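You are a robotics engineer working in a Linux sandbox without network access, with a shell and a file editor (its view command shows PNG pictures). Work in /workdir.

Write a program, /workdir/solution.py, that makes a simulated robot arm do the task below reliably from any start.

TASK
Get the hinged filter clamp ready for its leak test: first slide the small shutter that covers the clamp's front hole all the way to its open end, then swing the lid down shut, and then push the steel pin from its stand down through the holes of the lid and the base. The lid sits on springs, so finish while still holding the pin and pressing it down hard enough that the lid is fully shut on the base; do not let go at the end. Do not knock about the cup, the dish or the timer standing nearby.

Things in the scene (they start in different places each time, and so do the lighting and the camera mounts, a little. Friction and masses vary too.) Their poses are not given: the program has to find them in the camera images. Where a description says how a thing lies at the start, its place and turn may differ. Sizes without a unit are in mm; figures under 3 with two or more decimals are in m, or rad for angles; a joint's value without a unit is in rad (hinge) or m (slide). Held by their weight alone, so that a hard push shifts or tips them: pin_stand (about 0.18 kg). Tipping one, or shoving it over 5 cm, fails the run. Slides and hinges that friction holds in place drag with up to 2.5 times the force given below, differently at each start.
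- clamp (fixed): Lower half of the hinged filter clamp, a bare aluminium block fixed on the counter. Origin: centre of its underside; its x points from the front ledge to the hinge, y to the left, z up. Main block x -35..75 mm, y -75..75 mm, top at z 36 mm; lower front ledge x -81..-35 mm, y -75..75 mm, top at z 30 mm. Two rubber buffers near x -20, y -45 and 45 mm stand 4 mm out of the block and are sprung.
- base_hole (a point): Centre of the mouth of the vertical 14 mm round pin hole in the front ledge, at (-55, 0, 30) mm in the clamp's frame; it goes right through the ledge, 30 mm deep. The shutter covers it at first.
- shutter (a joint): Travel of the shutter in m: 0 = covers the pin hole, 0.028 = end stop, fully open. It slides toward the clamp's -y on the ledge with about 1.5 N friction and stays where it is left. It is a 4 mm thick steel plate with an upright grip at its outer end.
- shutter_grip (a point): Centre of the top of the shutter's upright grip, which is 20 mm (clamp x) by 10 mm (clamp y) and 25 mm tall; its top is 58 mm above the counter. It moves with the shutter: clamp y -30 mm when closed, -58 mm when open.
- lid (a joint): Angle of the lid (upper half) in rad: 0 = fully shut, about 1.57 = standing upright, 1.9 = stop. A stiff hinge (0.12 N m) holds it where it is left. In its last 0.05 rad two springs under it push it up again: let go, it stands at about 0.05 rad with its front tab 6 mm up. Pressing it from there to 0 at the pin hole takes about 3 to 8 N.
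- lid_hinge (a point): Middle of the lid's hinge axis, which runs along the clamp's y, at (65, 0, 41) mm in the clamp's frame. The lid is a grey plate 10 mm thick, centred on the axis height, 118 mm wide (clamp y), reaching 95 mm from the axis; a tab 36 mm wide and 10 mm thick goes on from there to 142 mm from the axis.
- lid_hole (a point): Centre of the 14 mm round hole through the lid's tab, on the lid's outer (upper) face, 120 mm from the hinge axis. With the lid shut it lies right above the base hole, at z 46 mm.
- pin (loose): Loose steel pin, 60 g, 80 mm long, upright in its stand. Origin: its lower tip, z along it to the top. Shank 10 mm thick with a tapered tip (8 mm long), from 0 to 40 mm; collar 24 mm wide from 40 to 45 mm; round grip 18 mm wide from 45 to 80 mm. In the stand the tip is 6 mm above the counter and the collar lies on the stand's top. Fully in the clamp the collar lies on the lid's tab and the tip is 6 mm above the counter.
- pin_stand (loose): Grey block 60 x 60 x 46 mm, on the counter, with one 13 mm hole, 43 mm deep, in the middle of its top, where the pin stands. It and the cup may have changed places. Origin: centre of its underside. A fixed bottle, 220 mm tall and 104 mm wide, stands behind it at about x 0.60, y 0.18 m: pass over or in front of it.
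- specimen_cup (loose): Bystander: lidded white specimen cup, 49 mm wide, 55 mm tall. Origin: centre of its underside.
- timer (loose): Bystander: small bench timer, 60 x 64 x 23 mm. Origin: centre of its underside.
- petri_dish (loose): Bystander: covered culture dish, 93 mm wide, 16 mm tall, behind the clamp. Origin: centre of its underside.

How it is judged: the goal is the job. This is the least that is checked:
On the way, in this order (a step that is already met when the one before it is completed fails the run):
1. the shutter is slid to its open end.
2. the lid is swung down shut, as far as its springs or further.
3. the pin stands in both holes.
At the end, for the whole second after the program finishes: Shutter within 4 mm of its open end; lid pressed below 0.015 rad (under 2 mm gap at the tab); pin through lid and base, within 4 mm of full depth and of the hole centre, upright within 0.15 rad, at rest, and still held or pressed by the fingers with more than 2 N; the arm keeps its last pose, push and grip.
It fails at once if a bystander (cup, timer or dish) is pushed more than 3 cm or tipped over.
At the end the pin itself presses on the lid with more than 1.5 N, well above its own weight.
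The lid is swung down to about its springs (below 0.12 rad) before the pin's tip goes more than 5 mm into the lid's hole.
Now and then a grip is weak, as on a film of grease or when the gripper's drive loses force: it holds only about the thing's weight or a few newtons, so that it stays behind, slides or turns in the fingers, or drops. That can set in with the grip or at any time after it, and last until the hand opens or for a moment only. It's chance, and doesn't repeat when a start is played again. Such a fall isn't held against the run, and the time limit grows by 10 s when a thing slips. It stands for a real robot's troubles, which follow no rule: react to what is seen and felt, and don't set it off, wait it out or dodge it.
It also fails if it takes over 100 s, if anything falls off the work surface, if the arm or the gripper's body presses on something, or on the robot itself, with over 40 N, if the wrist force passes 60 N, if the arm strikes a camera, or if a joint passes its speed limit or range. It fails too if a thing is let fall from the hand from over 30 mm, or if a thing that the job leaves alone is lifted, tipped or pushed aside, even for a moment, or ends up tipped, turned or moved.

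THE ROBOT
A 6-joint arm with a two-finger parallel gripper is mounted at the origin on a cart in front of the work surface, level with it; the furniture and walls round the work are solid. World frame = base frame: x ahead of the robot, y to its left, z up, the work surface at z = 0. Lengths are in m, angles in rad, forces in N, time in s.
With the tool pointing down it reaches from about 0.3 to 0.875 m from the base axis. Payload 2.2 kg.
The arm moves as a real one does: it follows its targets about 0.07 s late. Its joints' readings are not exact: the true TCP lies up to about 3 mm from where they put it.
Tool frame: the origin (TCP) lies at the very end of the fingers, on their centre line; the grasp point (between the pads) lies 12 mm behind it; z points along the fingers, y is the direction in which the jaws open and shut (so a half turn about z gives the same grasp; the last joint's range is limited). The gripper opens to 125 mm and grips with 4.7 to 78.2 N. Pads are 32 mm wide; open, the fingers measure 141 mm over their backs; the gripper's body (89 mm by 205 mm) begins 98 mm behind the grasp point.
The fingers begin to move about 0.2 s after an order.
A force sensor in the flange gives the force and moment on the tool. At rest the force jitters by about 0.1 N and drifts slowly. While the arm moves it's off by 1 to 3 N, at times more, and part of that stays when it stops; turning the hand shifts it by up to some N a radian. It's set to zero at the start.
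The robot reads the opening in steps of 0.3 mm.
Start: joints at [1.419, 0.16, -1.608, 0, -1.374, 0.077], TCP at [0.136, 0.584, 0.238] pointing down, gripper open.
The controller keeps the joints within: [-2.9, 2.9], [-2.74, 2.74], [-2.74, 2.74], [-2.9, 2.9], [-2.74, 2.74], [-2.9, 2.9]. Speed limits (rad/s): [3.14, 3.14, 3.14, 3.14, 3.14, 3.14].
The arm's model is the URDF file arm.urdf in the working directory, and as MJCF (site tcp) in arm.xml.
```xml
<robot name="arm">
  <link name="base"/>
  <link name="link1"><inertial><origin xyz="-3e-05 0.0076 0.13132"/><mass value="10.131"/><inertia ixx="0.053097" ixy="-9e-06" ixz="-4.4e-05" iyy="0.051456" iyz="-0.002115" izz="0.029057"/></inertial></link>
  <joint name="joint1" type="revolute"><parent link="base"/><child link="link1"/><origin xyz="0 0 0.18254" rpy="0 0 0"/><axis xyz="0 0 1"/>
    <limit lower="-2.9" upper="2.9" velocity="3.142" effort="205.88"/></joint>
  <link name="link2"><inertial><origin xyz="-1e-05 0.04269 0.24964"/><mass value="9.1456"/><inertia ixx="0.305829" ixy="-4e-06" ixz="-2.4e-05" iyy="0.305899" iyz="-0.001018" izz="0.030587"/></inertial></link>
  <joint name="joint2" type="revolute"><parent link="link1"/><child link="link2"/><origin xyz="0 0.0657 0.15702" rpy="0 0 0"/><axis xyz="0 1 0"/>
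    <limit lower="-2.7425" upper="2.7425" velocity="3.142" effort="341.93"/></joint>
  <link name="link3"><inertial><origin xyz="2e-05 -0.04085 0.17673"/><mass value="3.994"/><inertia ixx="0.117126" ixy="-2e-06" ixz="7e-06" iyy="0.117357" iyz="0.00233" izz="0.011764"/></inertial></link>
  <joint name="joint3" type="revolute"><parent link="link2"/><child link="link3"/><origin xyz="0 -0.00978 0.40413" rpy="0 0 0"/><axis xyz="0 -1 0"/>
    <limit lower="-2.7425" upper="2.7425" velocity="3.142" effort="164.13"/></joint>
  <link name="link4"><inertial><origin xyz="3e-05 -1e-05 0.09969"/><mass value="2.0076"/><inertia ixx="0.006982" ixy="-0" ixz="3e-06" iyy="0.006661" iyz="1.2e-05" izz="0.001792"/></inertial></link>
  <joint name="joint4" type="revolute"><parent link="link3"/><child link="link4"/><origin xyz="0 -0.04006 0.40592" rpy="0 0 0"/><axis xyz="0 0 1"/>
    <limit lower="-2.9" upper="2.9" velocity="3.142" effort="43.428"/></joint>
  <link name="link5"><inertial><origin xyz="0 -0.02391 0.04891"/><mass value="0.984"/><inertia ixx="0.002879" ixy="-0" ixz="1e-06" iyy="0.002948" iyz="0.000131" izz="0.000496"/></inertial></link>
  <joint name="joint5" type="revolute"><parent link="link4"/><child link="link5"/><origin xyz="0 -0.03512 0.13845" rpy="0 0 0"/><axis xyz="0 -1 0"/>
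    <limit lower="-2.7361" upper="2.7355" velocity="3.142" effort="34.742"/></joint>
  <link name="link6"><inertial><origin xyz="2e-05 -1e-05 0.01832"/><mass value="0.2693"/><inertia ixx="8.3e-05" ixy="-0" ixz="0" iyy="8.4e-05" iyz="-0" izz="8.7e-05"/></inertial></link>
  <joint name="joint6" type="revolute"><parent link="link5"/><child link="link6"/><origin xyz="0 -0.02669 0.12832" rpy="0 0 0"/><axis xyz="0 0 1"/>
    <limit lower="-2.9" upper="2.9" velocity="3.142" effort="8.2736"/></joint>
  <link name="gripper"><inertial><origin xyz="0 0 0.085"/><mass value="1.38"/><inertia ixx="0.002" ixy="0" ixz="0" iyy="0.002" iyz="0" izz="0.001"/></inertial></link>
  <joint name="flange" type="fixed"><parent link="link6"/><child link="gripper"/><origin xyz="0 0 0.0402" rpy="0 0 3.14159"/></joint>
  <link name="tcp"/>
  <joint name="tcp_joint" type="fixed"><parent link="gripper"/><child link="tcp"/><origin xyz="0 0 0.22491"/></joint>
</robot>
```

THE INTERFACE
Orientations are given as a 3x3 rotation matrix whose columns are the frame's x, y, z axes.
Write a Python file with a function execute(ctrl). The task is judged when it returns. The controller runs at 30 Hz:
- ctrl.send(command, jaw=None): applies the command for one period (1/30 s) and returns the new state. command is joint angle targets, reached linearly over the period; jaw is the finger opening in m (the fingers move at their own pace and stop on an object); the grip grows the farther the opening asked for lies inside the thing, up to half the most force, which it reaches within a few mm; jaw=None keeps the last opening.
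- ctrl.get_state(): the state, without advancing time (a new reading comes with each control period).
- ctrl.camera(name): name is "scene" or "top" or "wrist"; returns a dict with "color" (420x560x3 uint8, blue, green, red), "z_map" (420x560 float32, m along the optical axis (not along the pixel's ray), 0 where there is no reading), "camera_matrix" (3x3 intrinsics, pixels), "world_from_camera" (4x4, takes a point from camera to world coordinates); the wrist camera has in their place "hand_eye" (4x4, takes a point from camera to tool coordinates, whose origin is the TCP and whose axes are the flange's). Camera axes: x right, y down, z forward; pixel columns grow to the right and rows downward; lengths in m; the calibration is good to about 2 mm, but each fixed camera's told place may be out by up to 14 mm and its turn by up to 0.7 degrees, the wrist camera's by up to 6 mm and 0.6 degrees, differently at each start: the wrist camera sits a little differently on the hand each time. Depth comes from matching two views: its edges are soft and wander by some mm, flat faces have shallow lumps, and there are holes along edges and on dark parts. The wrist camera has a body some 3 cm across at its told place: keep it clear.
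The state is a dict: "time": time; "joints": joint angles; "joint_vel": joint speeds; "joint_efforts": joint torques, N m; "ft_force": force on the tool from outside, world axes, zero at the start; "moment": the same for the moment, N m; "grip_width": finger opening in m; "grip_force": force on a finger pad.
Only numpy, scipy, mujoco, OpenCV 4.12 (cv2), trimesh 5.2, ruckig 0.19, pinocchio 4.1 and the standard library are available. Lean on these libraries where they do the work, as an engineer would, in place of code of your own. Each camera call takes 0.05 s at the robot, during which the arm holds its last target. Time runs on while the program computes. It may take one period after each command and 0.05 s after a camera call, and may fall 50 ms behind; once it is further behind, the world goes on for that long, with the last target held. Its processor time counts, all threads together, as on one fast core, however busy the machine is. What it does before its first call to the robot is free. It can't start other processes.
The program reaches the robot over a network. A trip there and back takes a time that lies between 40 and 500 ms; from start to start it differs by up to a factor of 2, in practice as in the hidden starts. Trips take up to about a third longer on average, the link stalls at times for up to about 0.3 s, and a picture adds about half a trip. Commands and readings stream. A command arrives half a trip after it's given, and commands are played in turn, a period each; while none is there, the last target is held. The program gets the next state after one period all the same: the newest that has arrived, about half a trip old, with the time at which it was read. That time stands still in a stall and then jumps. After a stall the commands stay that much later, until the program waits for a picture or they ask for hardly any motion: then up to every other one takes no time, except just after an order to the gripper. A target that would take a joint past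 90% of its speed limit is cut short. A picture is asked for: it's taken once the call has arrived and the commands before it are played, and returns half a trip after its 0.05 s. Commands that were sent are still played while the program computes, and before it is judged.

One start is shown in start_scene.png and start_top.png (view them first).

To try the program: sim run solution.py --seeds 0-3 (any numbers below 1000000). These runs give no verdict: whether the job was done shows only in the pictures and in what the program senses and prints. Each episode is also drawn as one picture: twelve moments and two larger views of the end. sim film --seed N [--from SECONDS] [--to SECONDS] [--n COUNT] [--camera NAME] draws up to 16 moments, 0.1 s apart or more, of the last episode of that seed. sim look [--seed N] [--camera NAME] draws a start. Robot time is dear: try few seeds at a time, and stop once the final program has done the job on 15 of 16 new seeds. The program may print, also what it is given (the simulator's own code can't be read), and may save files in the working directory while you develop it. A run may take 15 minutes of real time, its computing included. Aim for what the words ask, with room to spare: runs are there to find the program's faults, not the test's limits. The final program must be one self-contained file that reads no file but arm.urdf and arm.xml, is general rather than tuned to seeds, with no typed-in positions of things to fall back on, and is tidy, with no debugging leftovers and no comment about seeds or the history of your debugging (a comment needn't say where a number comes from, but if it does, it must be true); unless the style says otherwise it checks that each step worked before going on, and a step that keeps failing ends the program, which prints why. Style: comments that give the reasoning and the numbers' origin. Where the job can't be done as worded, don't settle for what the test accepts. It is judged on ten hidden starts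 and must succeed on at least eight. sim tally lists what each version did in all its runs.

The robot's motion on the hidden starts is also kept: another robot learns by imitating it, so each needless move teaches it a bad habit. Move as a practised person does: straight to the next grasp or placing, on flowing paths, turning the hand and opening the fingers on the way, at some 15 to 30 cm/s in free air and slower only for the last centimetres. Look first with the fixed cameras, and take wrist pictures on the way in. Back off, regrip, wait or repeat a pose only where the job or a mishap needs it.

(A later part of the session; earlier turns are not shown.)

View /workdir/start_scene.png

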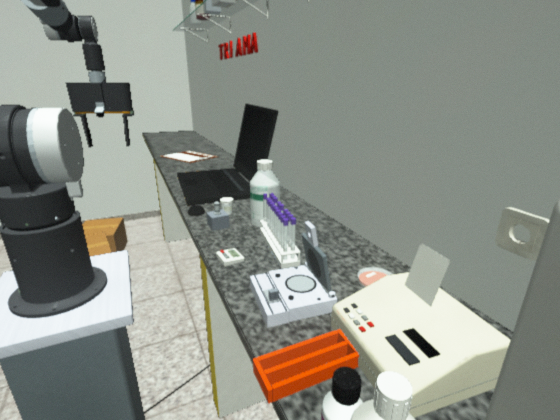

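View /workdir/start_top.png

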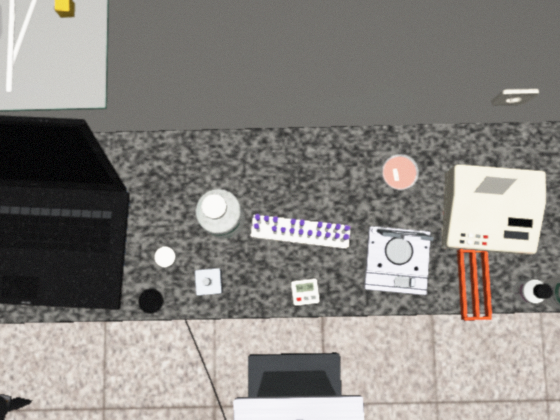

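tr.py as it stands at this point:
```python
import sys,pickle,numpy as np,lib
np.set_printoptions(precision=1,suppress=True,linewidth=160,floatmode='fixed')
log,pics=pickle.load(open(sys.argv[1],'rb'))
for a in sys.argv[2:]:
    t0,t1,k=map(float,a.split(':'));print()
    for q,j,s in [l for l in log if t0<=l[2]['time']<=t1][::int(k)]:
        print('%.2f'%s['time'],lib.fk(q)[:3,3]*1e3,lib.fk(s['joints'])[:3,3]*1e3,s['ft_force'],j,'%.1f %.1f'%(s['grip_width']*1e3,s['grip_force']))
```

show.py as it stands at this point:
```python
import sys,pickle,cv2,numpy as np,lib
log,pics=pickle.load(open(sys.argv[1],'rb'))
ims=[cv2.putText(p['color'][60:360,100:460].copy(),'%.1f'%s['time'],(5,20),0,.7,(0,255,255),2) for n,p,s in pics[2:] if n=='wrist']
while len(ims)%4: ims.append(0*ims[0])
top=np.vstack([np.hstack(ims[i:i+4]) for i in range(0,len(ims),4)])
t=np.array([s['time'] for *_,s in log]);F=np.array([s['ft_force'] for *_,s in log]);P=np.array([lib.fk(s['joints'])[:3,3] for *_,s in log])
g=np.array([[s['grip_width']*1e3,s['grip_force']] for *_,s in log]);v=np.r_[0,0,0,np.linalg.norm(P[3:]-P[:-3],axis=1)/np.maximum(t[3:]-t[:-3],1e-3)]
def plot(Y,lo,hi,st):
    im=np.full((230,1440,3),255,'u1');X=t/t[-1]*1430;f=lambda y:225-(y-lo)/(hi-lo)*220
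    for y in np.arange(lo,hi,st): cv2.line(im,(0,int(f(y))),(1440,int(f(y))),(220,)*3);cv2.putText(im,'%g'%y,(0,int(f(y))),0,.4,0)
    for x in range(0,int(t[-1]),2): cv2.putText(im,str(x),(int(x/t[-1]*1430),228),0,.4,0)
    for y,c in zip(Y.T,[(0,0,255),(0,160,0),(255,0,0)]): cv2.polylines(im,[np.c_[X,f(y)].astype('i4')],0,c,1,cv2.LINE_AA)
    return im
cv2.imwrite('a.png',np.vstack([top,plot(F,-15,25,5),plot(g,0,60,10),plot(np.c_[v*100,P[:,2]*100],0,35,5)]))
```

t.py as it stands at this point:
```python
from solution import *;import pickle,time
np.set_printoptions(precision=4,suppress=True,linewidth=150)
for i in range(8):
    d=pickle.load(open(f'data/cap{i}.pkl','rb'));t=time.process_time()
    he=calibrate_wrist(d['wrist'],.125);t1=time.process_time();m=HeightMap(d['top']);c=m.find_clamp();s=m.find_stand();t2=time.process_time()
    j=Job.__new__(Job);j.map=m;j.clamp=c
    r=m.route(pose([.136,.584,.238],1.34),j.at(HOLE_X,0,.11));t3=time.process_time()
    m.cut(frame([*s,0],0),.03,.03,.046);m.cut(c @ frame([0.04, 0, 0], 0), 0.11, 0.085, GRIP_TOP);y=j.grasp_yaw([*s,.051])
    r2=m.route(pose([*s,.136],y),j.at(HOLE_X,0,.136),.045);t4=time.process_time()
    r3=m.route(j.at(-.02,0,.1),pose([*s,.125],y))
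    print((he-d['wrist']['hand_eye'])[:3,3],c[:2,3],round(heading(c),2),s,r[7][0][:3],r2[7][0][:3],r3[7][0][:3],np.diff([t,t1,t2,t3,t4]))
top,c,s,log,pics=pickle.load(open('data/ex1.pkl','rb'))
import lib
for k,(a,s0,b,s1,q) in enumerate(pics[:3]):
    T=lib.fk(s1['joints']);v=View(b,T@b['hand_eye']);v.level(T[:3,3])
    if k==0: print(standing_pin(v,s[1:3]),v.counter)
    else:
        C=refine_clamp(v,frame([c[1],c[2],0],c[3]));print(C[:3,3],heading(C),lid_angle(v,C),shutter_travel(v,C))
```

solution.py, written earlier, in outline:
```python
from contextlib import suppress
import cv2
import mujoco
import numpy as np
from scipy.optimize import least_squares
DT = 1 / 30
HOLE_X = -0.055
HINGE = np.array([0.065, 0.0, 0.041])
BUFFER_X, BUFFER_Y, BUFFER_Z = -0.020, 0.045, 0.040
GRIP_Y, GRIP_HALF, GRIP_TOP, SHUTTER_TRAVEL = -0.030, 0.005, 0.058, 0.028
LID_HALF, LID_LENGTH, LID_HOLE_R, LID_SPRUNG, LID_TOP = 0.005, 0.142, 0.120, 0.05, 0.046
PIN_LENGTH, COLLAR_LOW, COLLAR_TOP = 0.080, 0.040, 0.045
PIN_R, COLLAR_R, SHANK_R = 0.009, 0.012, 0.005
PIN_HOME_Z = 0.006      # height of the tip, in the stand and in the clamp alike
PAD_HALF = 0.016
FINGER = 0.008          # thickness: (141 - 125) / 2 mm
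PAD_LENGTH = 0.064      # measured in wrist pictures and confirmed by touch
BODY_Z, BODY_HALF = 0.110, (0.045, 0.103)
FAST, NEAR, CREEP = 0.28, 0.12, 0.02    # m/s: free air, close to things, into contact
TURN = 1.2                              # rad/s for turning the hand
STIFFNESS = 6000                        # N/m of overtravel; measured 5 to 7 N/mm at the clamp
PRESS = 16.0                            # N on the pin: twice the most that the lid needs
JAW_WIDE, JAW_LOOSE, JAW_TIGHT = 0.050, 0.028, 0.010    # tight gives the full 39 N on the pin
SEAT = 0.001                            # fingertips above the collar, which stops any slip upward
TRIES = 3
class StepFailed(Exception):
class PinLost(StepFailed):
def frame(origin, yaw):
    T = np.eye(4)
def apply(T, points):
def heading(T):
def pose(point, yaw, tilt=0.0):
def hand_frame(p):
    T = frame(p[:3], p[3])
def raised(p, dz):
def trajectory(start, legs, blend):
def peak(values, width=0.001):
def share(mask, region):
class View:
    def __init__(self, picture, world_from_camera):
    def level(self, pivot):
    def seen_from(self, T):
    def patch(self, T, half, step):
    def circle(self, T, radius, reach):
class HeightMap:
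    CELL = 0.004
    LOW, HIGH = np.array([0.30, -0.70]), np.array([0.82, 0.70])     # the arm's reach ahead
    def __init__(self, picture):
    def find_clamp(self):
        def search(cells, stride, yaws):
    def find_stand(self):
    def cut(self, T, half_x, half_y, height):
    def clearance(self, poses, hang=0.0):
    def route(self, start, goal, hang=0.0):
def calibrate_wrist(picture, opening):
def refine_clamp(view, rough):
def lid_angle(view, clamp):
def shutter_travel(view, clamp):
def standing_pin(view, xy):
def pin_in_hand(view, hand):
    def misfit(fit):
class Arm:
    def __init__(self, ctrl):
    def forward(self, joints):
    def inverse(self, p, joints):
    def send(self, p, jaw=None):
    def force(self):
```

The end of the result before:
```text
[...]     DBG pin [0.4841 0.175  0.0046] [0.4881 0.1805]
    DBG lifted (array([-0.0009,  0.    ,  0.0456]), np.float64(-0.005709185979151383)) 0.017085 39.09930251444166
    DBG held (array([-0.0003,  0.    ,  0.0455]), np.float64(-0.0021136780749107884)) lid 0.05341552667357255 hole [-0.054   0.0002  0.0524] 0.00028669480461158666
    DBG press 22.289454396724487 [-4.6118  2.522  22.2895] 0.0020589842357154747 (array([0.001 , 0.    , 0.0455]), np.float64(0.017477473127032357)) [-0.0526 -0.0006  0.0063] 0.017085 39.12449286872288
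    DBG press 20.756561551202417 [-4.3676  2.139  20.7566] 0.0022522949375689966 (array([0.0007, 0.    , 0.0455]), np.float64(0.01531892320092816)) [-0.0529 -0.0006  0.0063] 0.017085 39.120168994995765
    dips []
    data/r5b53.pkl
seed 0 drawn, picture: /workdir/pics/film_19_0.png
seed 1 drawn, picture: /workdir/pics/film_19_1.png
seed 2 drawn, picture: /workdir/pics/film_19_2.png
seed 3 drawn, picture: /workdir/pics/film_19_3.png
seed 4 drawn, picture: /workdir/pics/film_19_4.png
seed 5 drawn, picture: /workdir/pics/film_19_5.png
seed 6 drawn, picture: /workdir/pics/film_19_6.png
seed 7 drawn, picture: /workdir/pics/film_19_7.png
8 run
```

```bash
cd /workdir; python tr.py data/r5dad.pkl 12.6:19:3; python show.py data/r5dad.pkl
```

View /workdir/a.png

```text

12.62 [476.7  53.6  74.1] [475.9  54.3  95.1] [ 2.4 -1.9  0.0] 0.028 28.5 0.0
12.72 [476.7  53.6  64.3] [476.2  53.5  84.8] [ 2.9 -1.0  0.5] 0.028 28.1 0.0
12.82 [476.7  53.6  56.5] [476.8  53.6  75.3] [ 2.8 -1.0  0.2] 0.028 28.1 0.0
12.93 [476.7  53.6  52.2] [476.8  53.6  65.4] [ 3.3 -1.1  0.2] 0.028 28.1 0.0
13.03 [476.7  53.6  50.8] [476.2  53.5  56.7] [ 1.8 -0.8 -0.8] 0.01 28.1 0.0
13.12 [476.7  53.6  50.7] [476.1  53.5  51.9] [ 2.3 -1.1 -1.2] 0.01 28.1 0.0
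13.22 [476.7  53.6  50.7] [476.7  53.6  50.7] [ 2.7 -1.2 -0.3] 0.01 28.1 0.0
13.32 [476.7  53.6  50.7] [477.1  53.7  50.9] [ 3.3 -1.5 -0.2] 0.01 23.5 0.0
13.43 [476.7  53.6  50.8] [477.0  53.6  50.8] [ 3.0 -1.5 -0.1] None 17.1 39.1
13.53 [476.7  53.6  53.6] [477.0  53.7  50.8] [ 2.8 -1.4  0.1] None 17.1 39.1
13.62 [476.7  53.6  62.8] [477.0  53.7  50.8] [ 2.9 -1.8  0.2] None 17.4 21.8
13.72 [476.7  53.6  75.3] [476.2  53.5  51.5] [ 3.5 -1.1 -2.1] None 17.4 21.0
13.82 [476.7  53.6  91.3] [473.7  53.0  58.3] [ 2.5 -0.7 -2.9] None 17.4 21.0
13.93 [476.7  53.6 110.6] [475.5  53.4  72.4] [ 2.8 -0.4 -0.4] None 17.4 21.0
14.03 [476.7  53.6 127.0] [476.1  53.5  88.4] [ 2.7 -1.3 -2.1] None 17.4 21.0
14.12 [476.7  53.6 133.3] [476.2  53.5 107.6] [ 1.3 -0.3 -0.5] None 17.4 21.0
14.52 [476.7  53.6 133.6] [477.3  53.8 134.4] [ 3.1 -0.8  0.1] None 17.4 21.0
14.62 [476.6  53.6 130.8] [476.5  53.6 133.6] [ 2.3 -0.9 -1.1] None 17.4 21.0
14.72 [476.3  53.6 121.6] [476.9  53.7 133.9] [ 2.7 -1.1 -0.3] None 17.4 21.0
14.82 [476.0  53.6 110.2] [476.3  53.6 131.8] [ 1.9 -1.5  1.1] None 17.4 21.0
14.92 [475.7  53.6 102.3] [476.0  53.4 123.8] [ 3.2 -1.4  0.7] None 17.4 21.0
15.02 [475.7  53.6  98.5] [474.6  53.1 110.8] [3.5 0.3 0.1] None 17.4 21.0
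15.12 [475.7  53.6  95.5] [473.7  52.8 100.5] [ 2.5 -1.0 -2.0] None 17.4 21.0
15.22 [475.7  53.6  92.5] [474.3  53.1  97.1] [ 1.6 -1.2 -1.0] None 17.4 21.0
15.32 [475.7  53.6  88.9] [477.3  53.7  97.1] [ 3.2 -1.1 -0.4] None 17.4 21.0
15.42 [475.7  53.6  83.4] [477.6  53.8  94.7] [ 3.3 -1.2 -0.7] None 17.4 21.0
15.52 [475.7  53.6  76.5] [476.6  53.8  90.5] [ 2.2 -1.2 -0.6] None 17.4 21.0
15.62 [475.7  53.6  69.5] [476.6  53.7  85.1] [ 2.7 -0.2 -0.6] None 17.4 21.0
15.72 [475.7  53.6  62.8] [476.0  53.6  77.7] [ 3.0 -0.9 -0.8] None 17.4 21.0
15.82 [475.7  53.6  58.2] [475.5  53.6  70.2] [ 3.1 -1.3 -0.6] None 17.4 21.0
15.92 [475.7  53.6  55.8] [475.6  53.6  63.3] [ 1.9 -1.2 -0.7] None 17.4 21.0
16.02 [475.7  53.6  53.9] [475.2  53.5  58.0] [ 3.0 -1.4 -1.0] None 17.4 21.0
16.12 [475.7  53.6  52.9] [475.5  53.5  55.8] [ 2.6 -1.1 -0.3] None 17.4 21.0
16.22 [475.7  53.6  52.8] [476.1  53.6  54.4] [ 3.4 -1.2 -0.5] None 17.4 21.0
16.32 [475.7  53.6  52.8] [475.8  53.6  53.1] [ 3.0 -1.4 -0.8] 0.028 17.4 21.0
16.42 [475.7  53.6  52.8] [475.7  53.7  52.8] [ 2.9 -1.5 -0.6] 0.028 17.4 21.0
16.52 [475.7  53.6  52.8] [475.8  53.7  52.8] [ 3.6 -1.5 -0.4] 0.028 17.4 21.0
16.62 [475.7  53.6  52.8] [475.8  53.7  52.9] [ 3.1 -1.2 -0.2] 0.028 21.8 0.0
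16.72 [475.7  53.6  52.8] [475.9  53.7  52.9] [ 3.1 -0.9  0.1] 0.05 27.1 0.0
16.82 [475.7  53.6  53.8] [475.9  53.6  52.9] [ 2.7 -1.2  0.5] 0.05 27.8 0.0
16.92 [475.8  53.6  58.2] [475.8  53.5  52.9] [ 2.6 -1.2  0.4] 0.05 28.1 0.0
17.02 [475.9  53.6  67.2] [475.9  53.5  53.0] [ 2.8 -0.8  0.3] 0.05 28.1 0.0
17.12 [476.1  53.6  78.7] [475.6  53.5  56.0] [ 3.0 -1.4 -1.0] 0.05 39.2 0.0
17.22 [476.2  53.6  90.7] [475.4  53.3  64.6] [ 3.7 -0.9 -1.7] 0.05 48.6 0.0
17.32 [476.4  53.6 102.7] [476.4  52.9  77.2] [ 2.2 -1.5  0.7] 0.05 49.9 0.0
17.42 [476.6  53.6 113.8] [476.9  53.2  90.0] [ 2.2 -0.9  0.5] 0.05 49.9 0.0
17.52 [476.7  53.6 121.4] [476.8  53.4 101.9] [ 3.3 -1.4  0.1] 0.05 49.9 0.0
17.62 [476.7  53.6 124.5] [476.9  53.6 113.2] [ 1.8 -0.9  0.1] 0.05 49.9 0.0
17.72 [476.7  53.6 125.0] [476.9  53.7 121.4] [ 3.0 -1.3  0.1] 0.05 49.9 0.0
18.11 [476.7  53.6 124.6] [475.9  53.5 124.5] [ 3.2 -1.4 -0.8] 0.028 49.9 0.0
18.21 [476.7  53.6 119.7] [476.1  53.5 124.5] [ 2.9 -1.5 -0.6] 0.028 49.9 0.0
18.31 [476.7  53.6 109.0] [475.9  53.5 124.3] [ 2.7 -0.9 -0.2] 0.028 49.9 0.0
18.41 [476.7  53.5  97.4] [477.8  53.8 122.5] [ 2.6 -1.2  2.0] 0.028 48.9 0.0
18.51 [476.7  53.5  86.9] [478.9  54.0 112.8] [ 3.9 -2.3  0.9] 0.028 32.5 0.0
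18.61 [476.7  53.5  76.8] [476.1  53.4  98.5] [ 2.3 -1.3  0.0] 0.028 28.5 0.0
18.71 [476.7  53.5  66.9] [475.9  53.3  87.4] [ 3.5 -0.4 -0.1] 0.028 28.1 0.0
18.81 [476.7  53.5  58.4] [476.6  53.5  77.9] [ 3.0 -1.0  0.5] 0.028 28.1 0.0
18.91 [476.7  53.5  53.3] [476.9  53.5  68.2] [ 2.3 -0.4  1.0] 0.028 28.1 0.0
```

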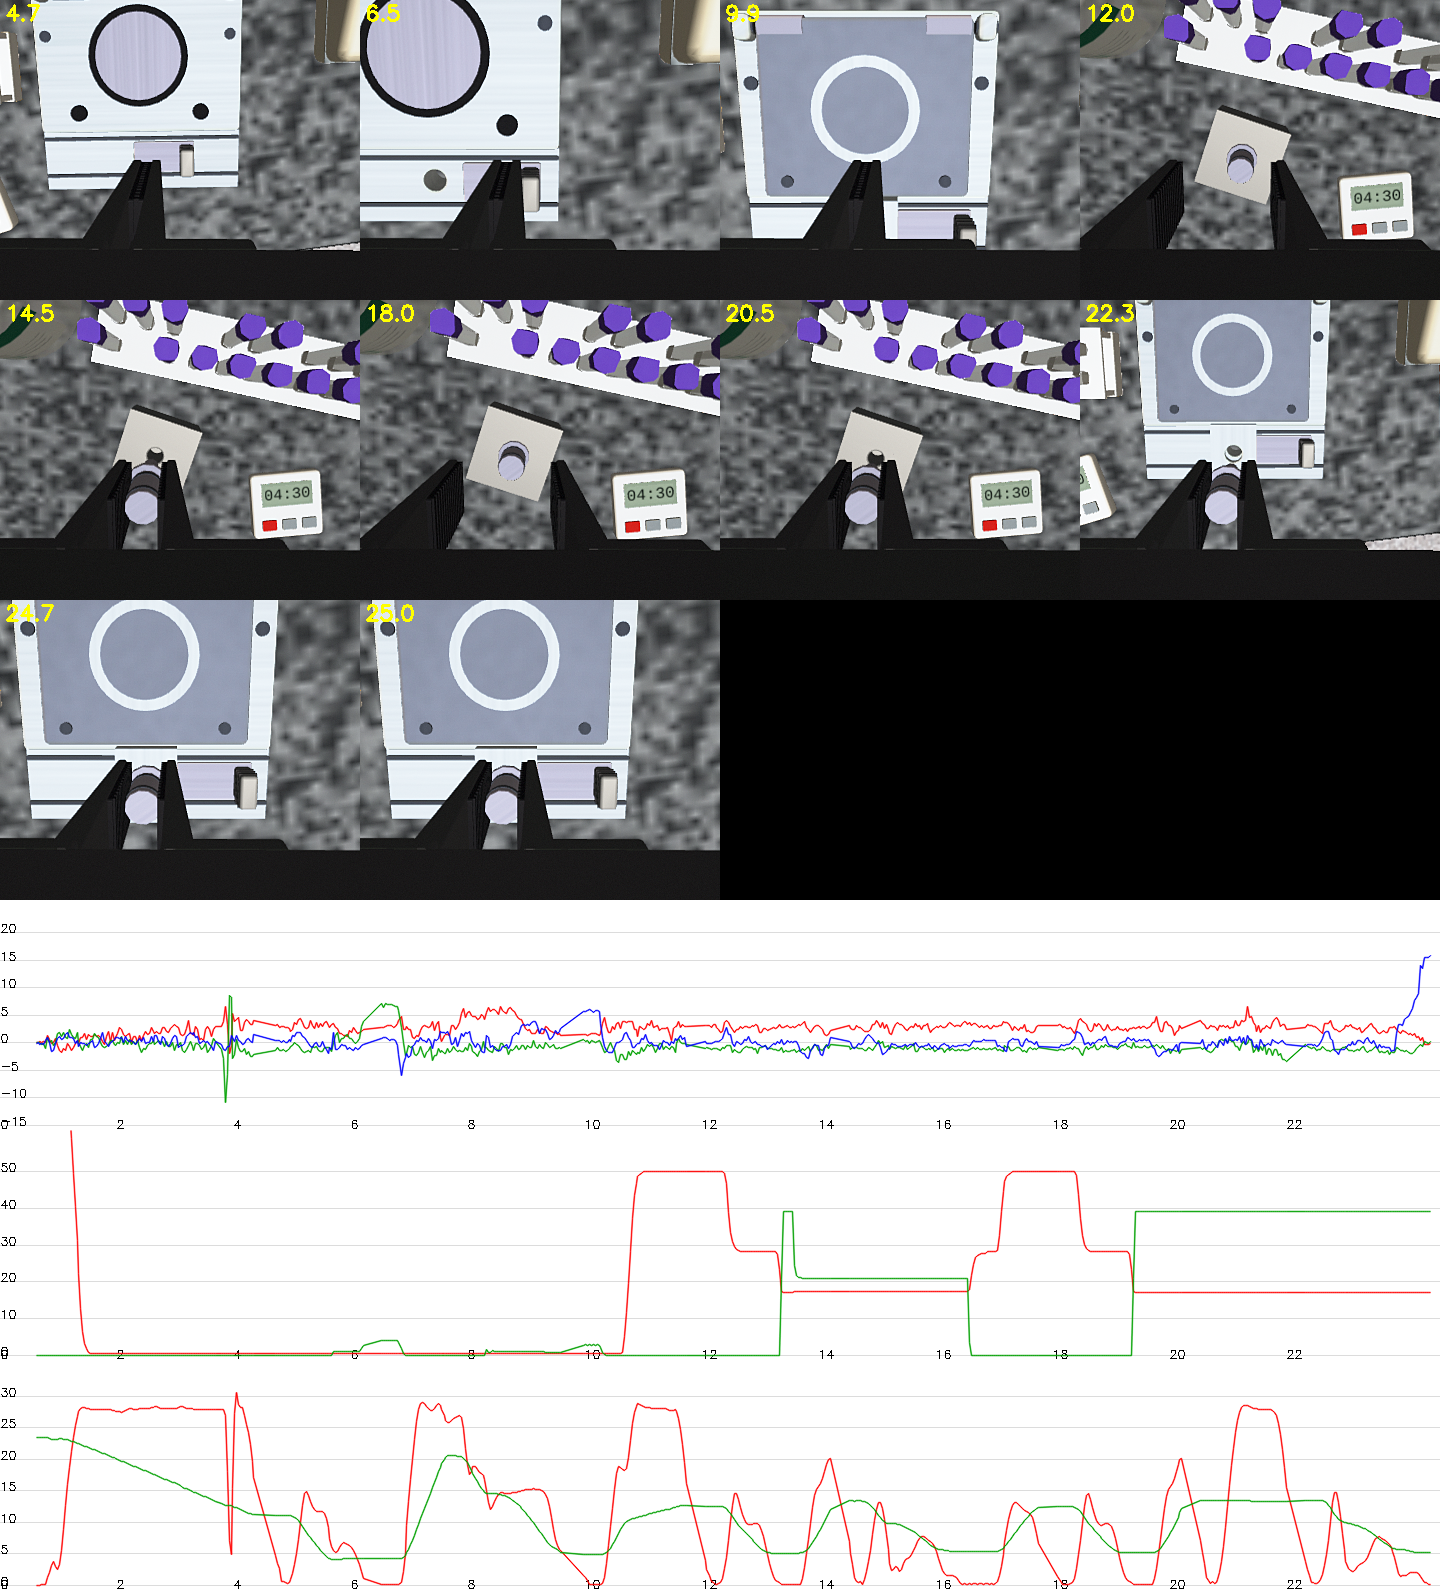

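```bash
cd /workdir; cat > t.py <<'E'
from solution import *;import pickle,time,lib,glob
np.set_printoptions(precision=4,suppress=True,linewidth=150)
pl=np.full((1000,1600,3),255,'u1');n=0;crops=[]
for f in ['5dad','6730','77fd','05a8']:
    log,pics=pickle.load(open(f'data/r{f}.pkl','rb'));he=calibrate_wrist(pics[0][1],.125)
    hs=[(p,s) for nm,p,s in pics[2:] if abs(s['grip_width']-.017)<.001 and lib.fk(s['joints'])[2,3]>.1][:2]
    for p,s in hs:
        v=View(p,he);P=v.points;P=P[(abs(P[:,1])<.004)&(abs(P[:,0])<.04)&(P[:,2]<.07)&(P[:,2]>-.045)]
        ox,oy=200+400*(n%4),200+500*(n//4)
        for a in(0,1):pl[(oy+P[:,2]*4000).astype(int).clip(0,999),(ox+a+P[:,0]*4000).astype(int)]=0
        cv2.polylines(pl,[(np.array([[-9,-34],[9,-34],[9,1],[12,1],[12,6],[5,6],[5,38],[2,46]])*4+[ox,oy]).astype('i4')],0,(0,0,255));n+=1
        crops.append(cv2.resize(p['color'][195:315,195:295],None,fx=4,fy=4,interpolation=cv2.INTER_CUBIC))
cv2.imwrite('a.png',np.vstack([pl,np.hstack(crops[:4]),np.hstack(crops[4:])]))
E
python t.py
```

View /workdir/a.png

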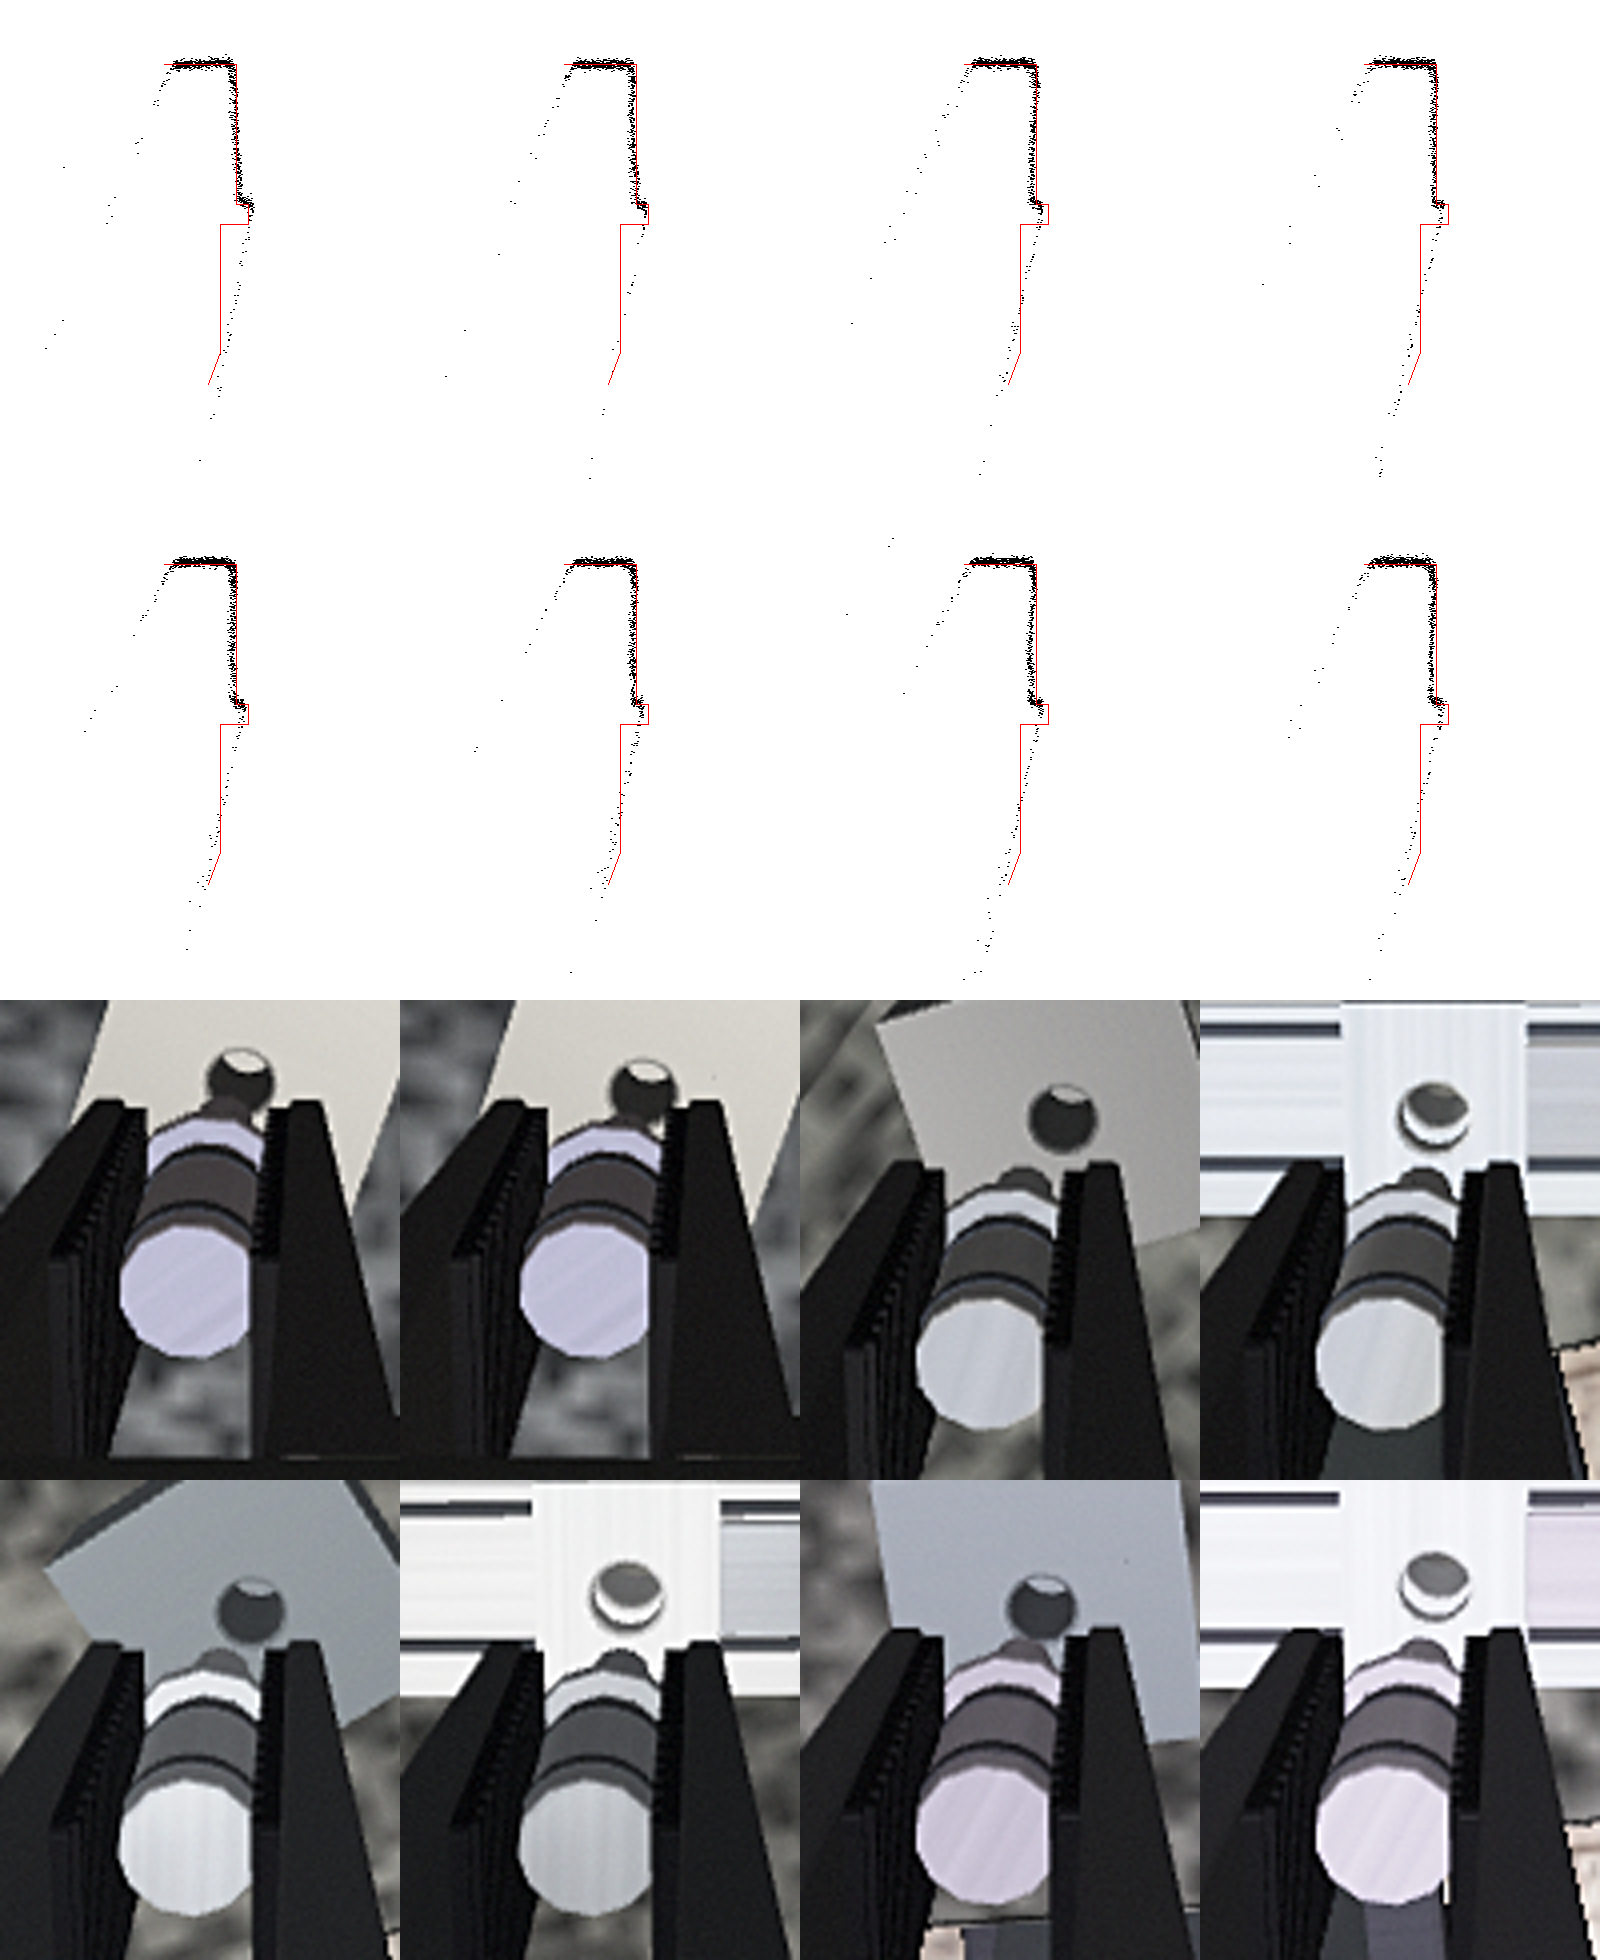

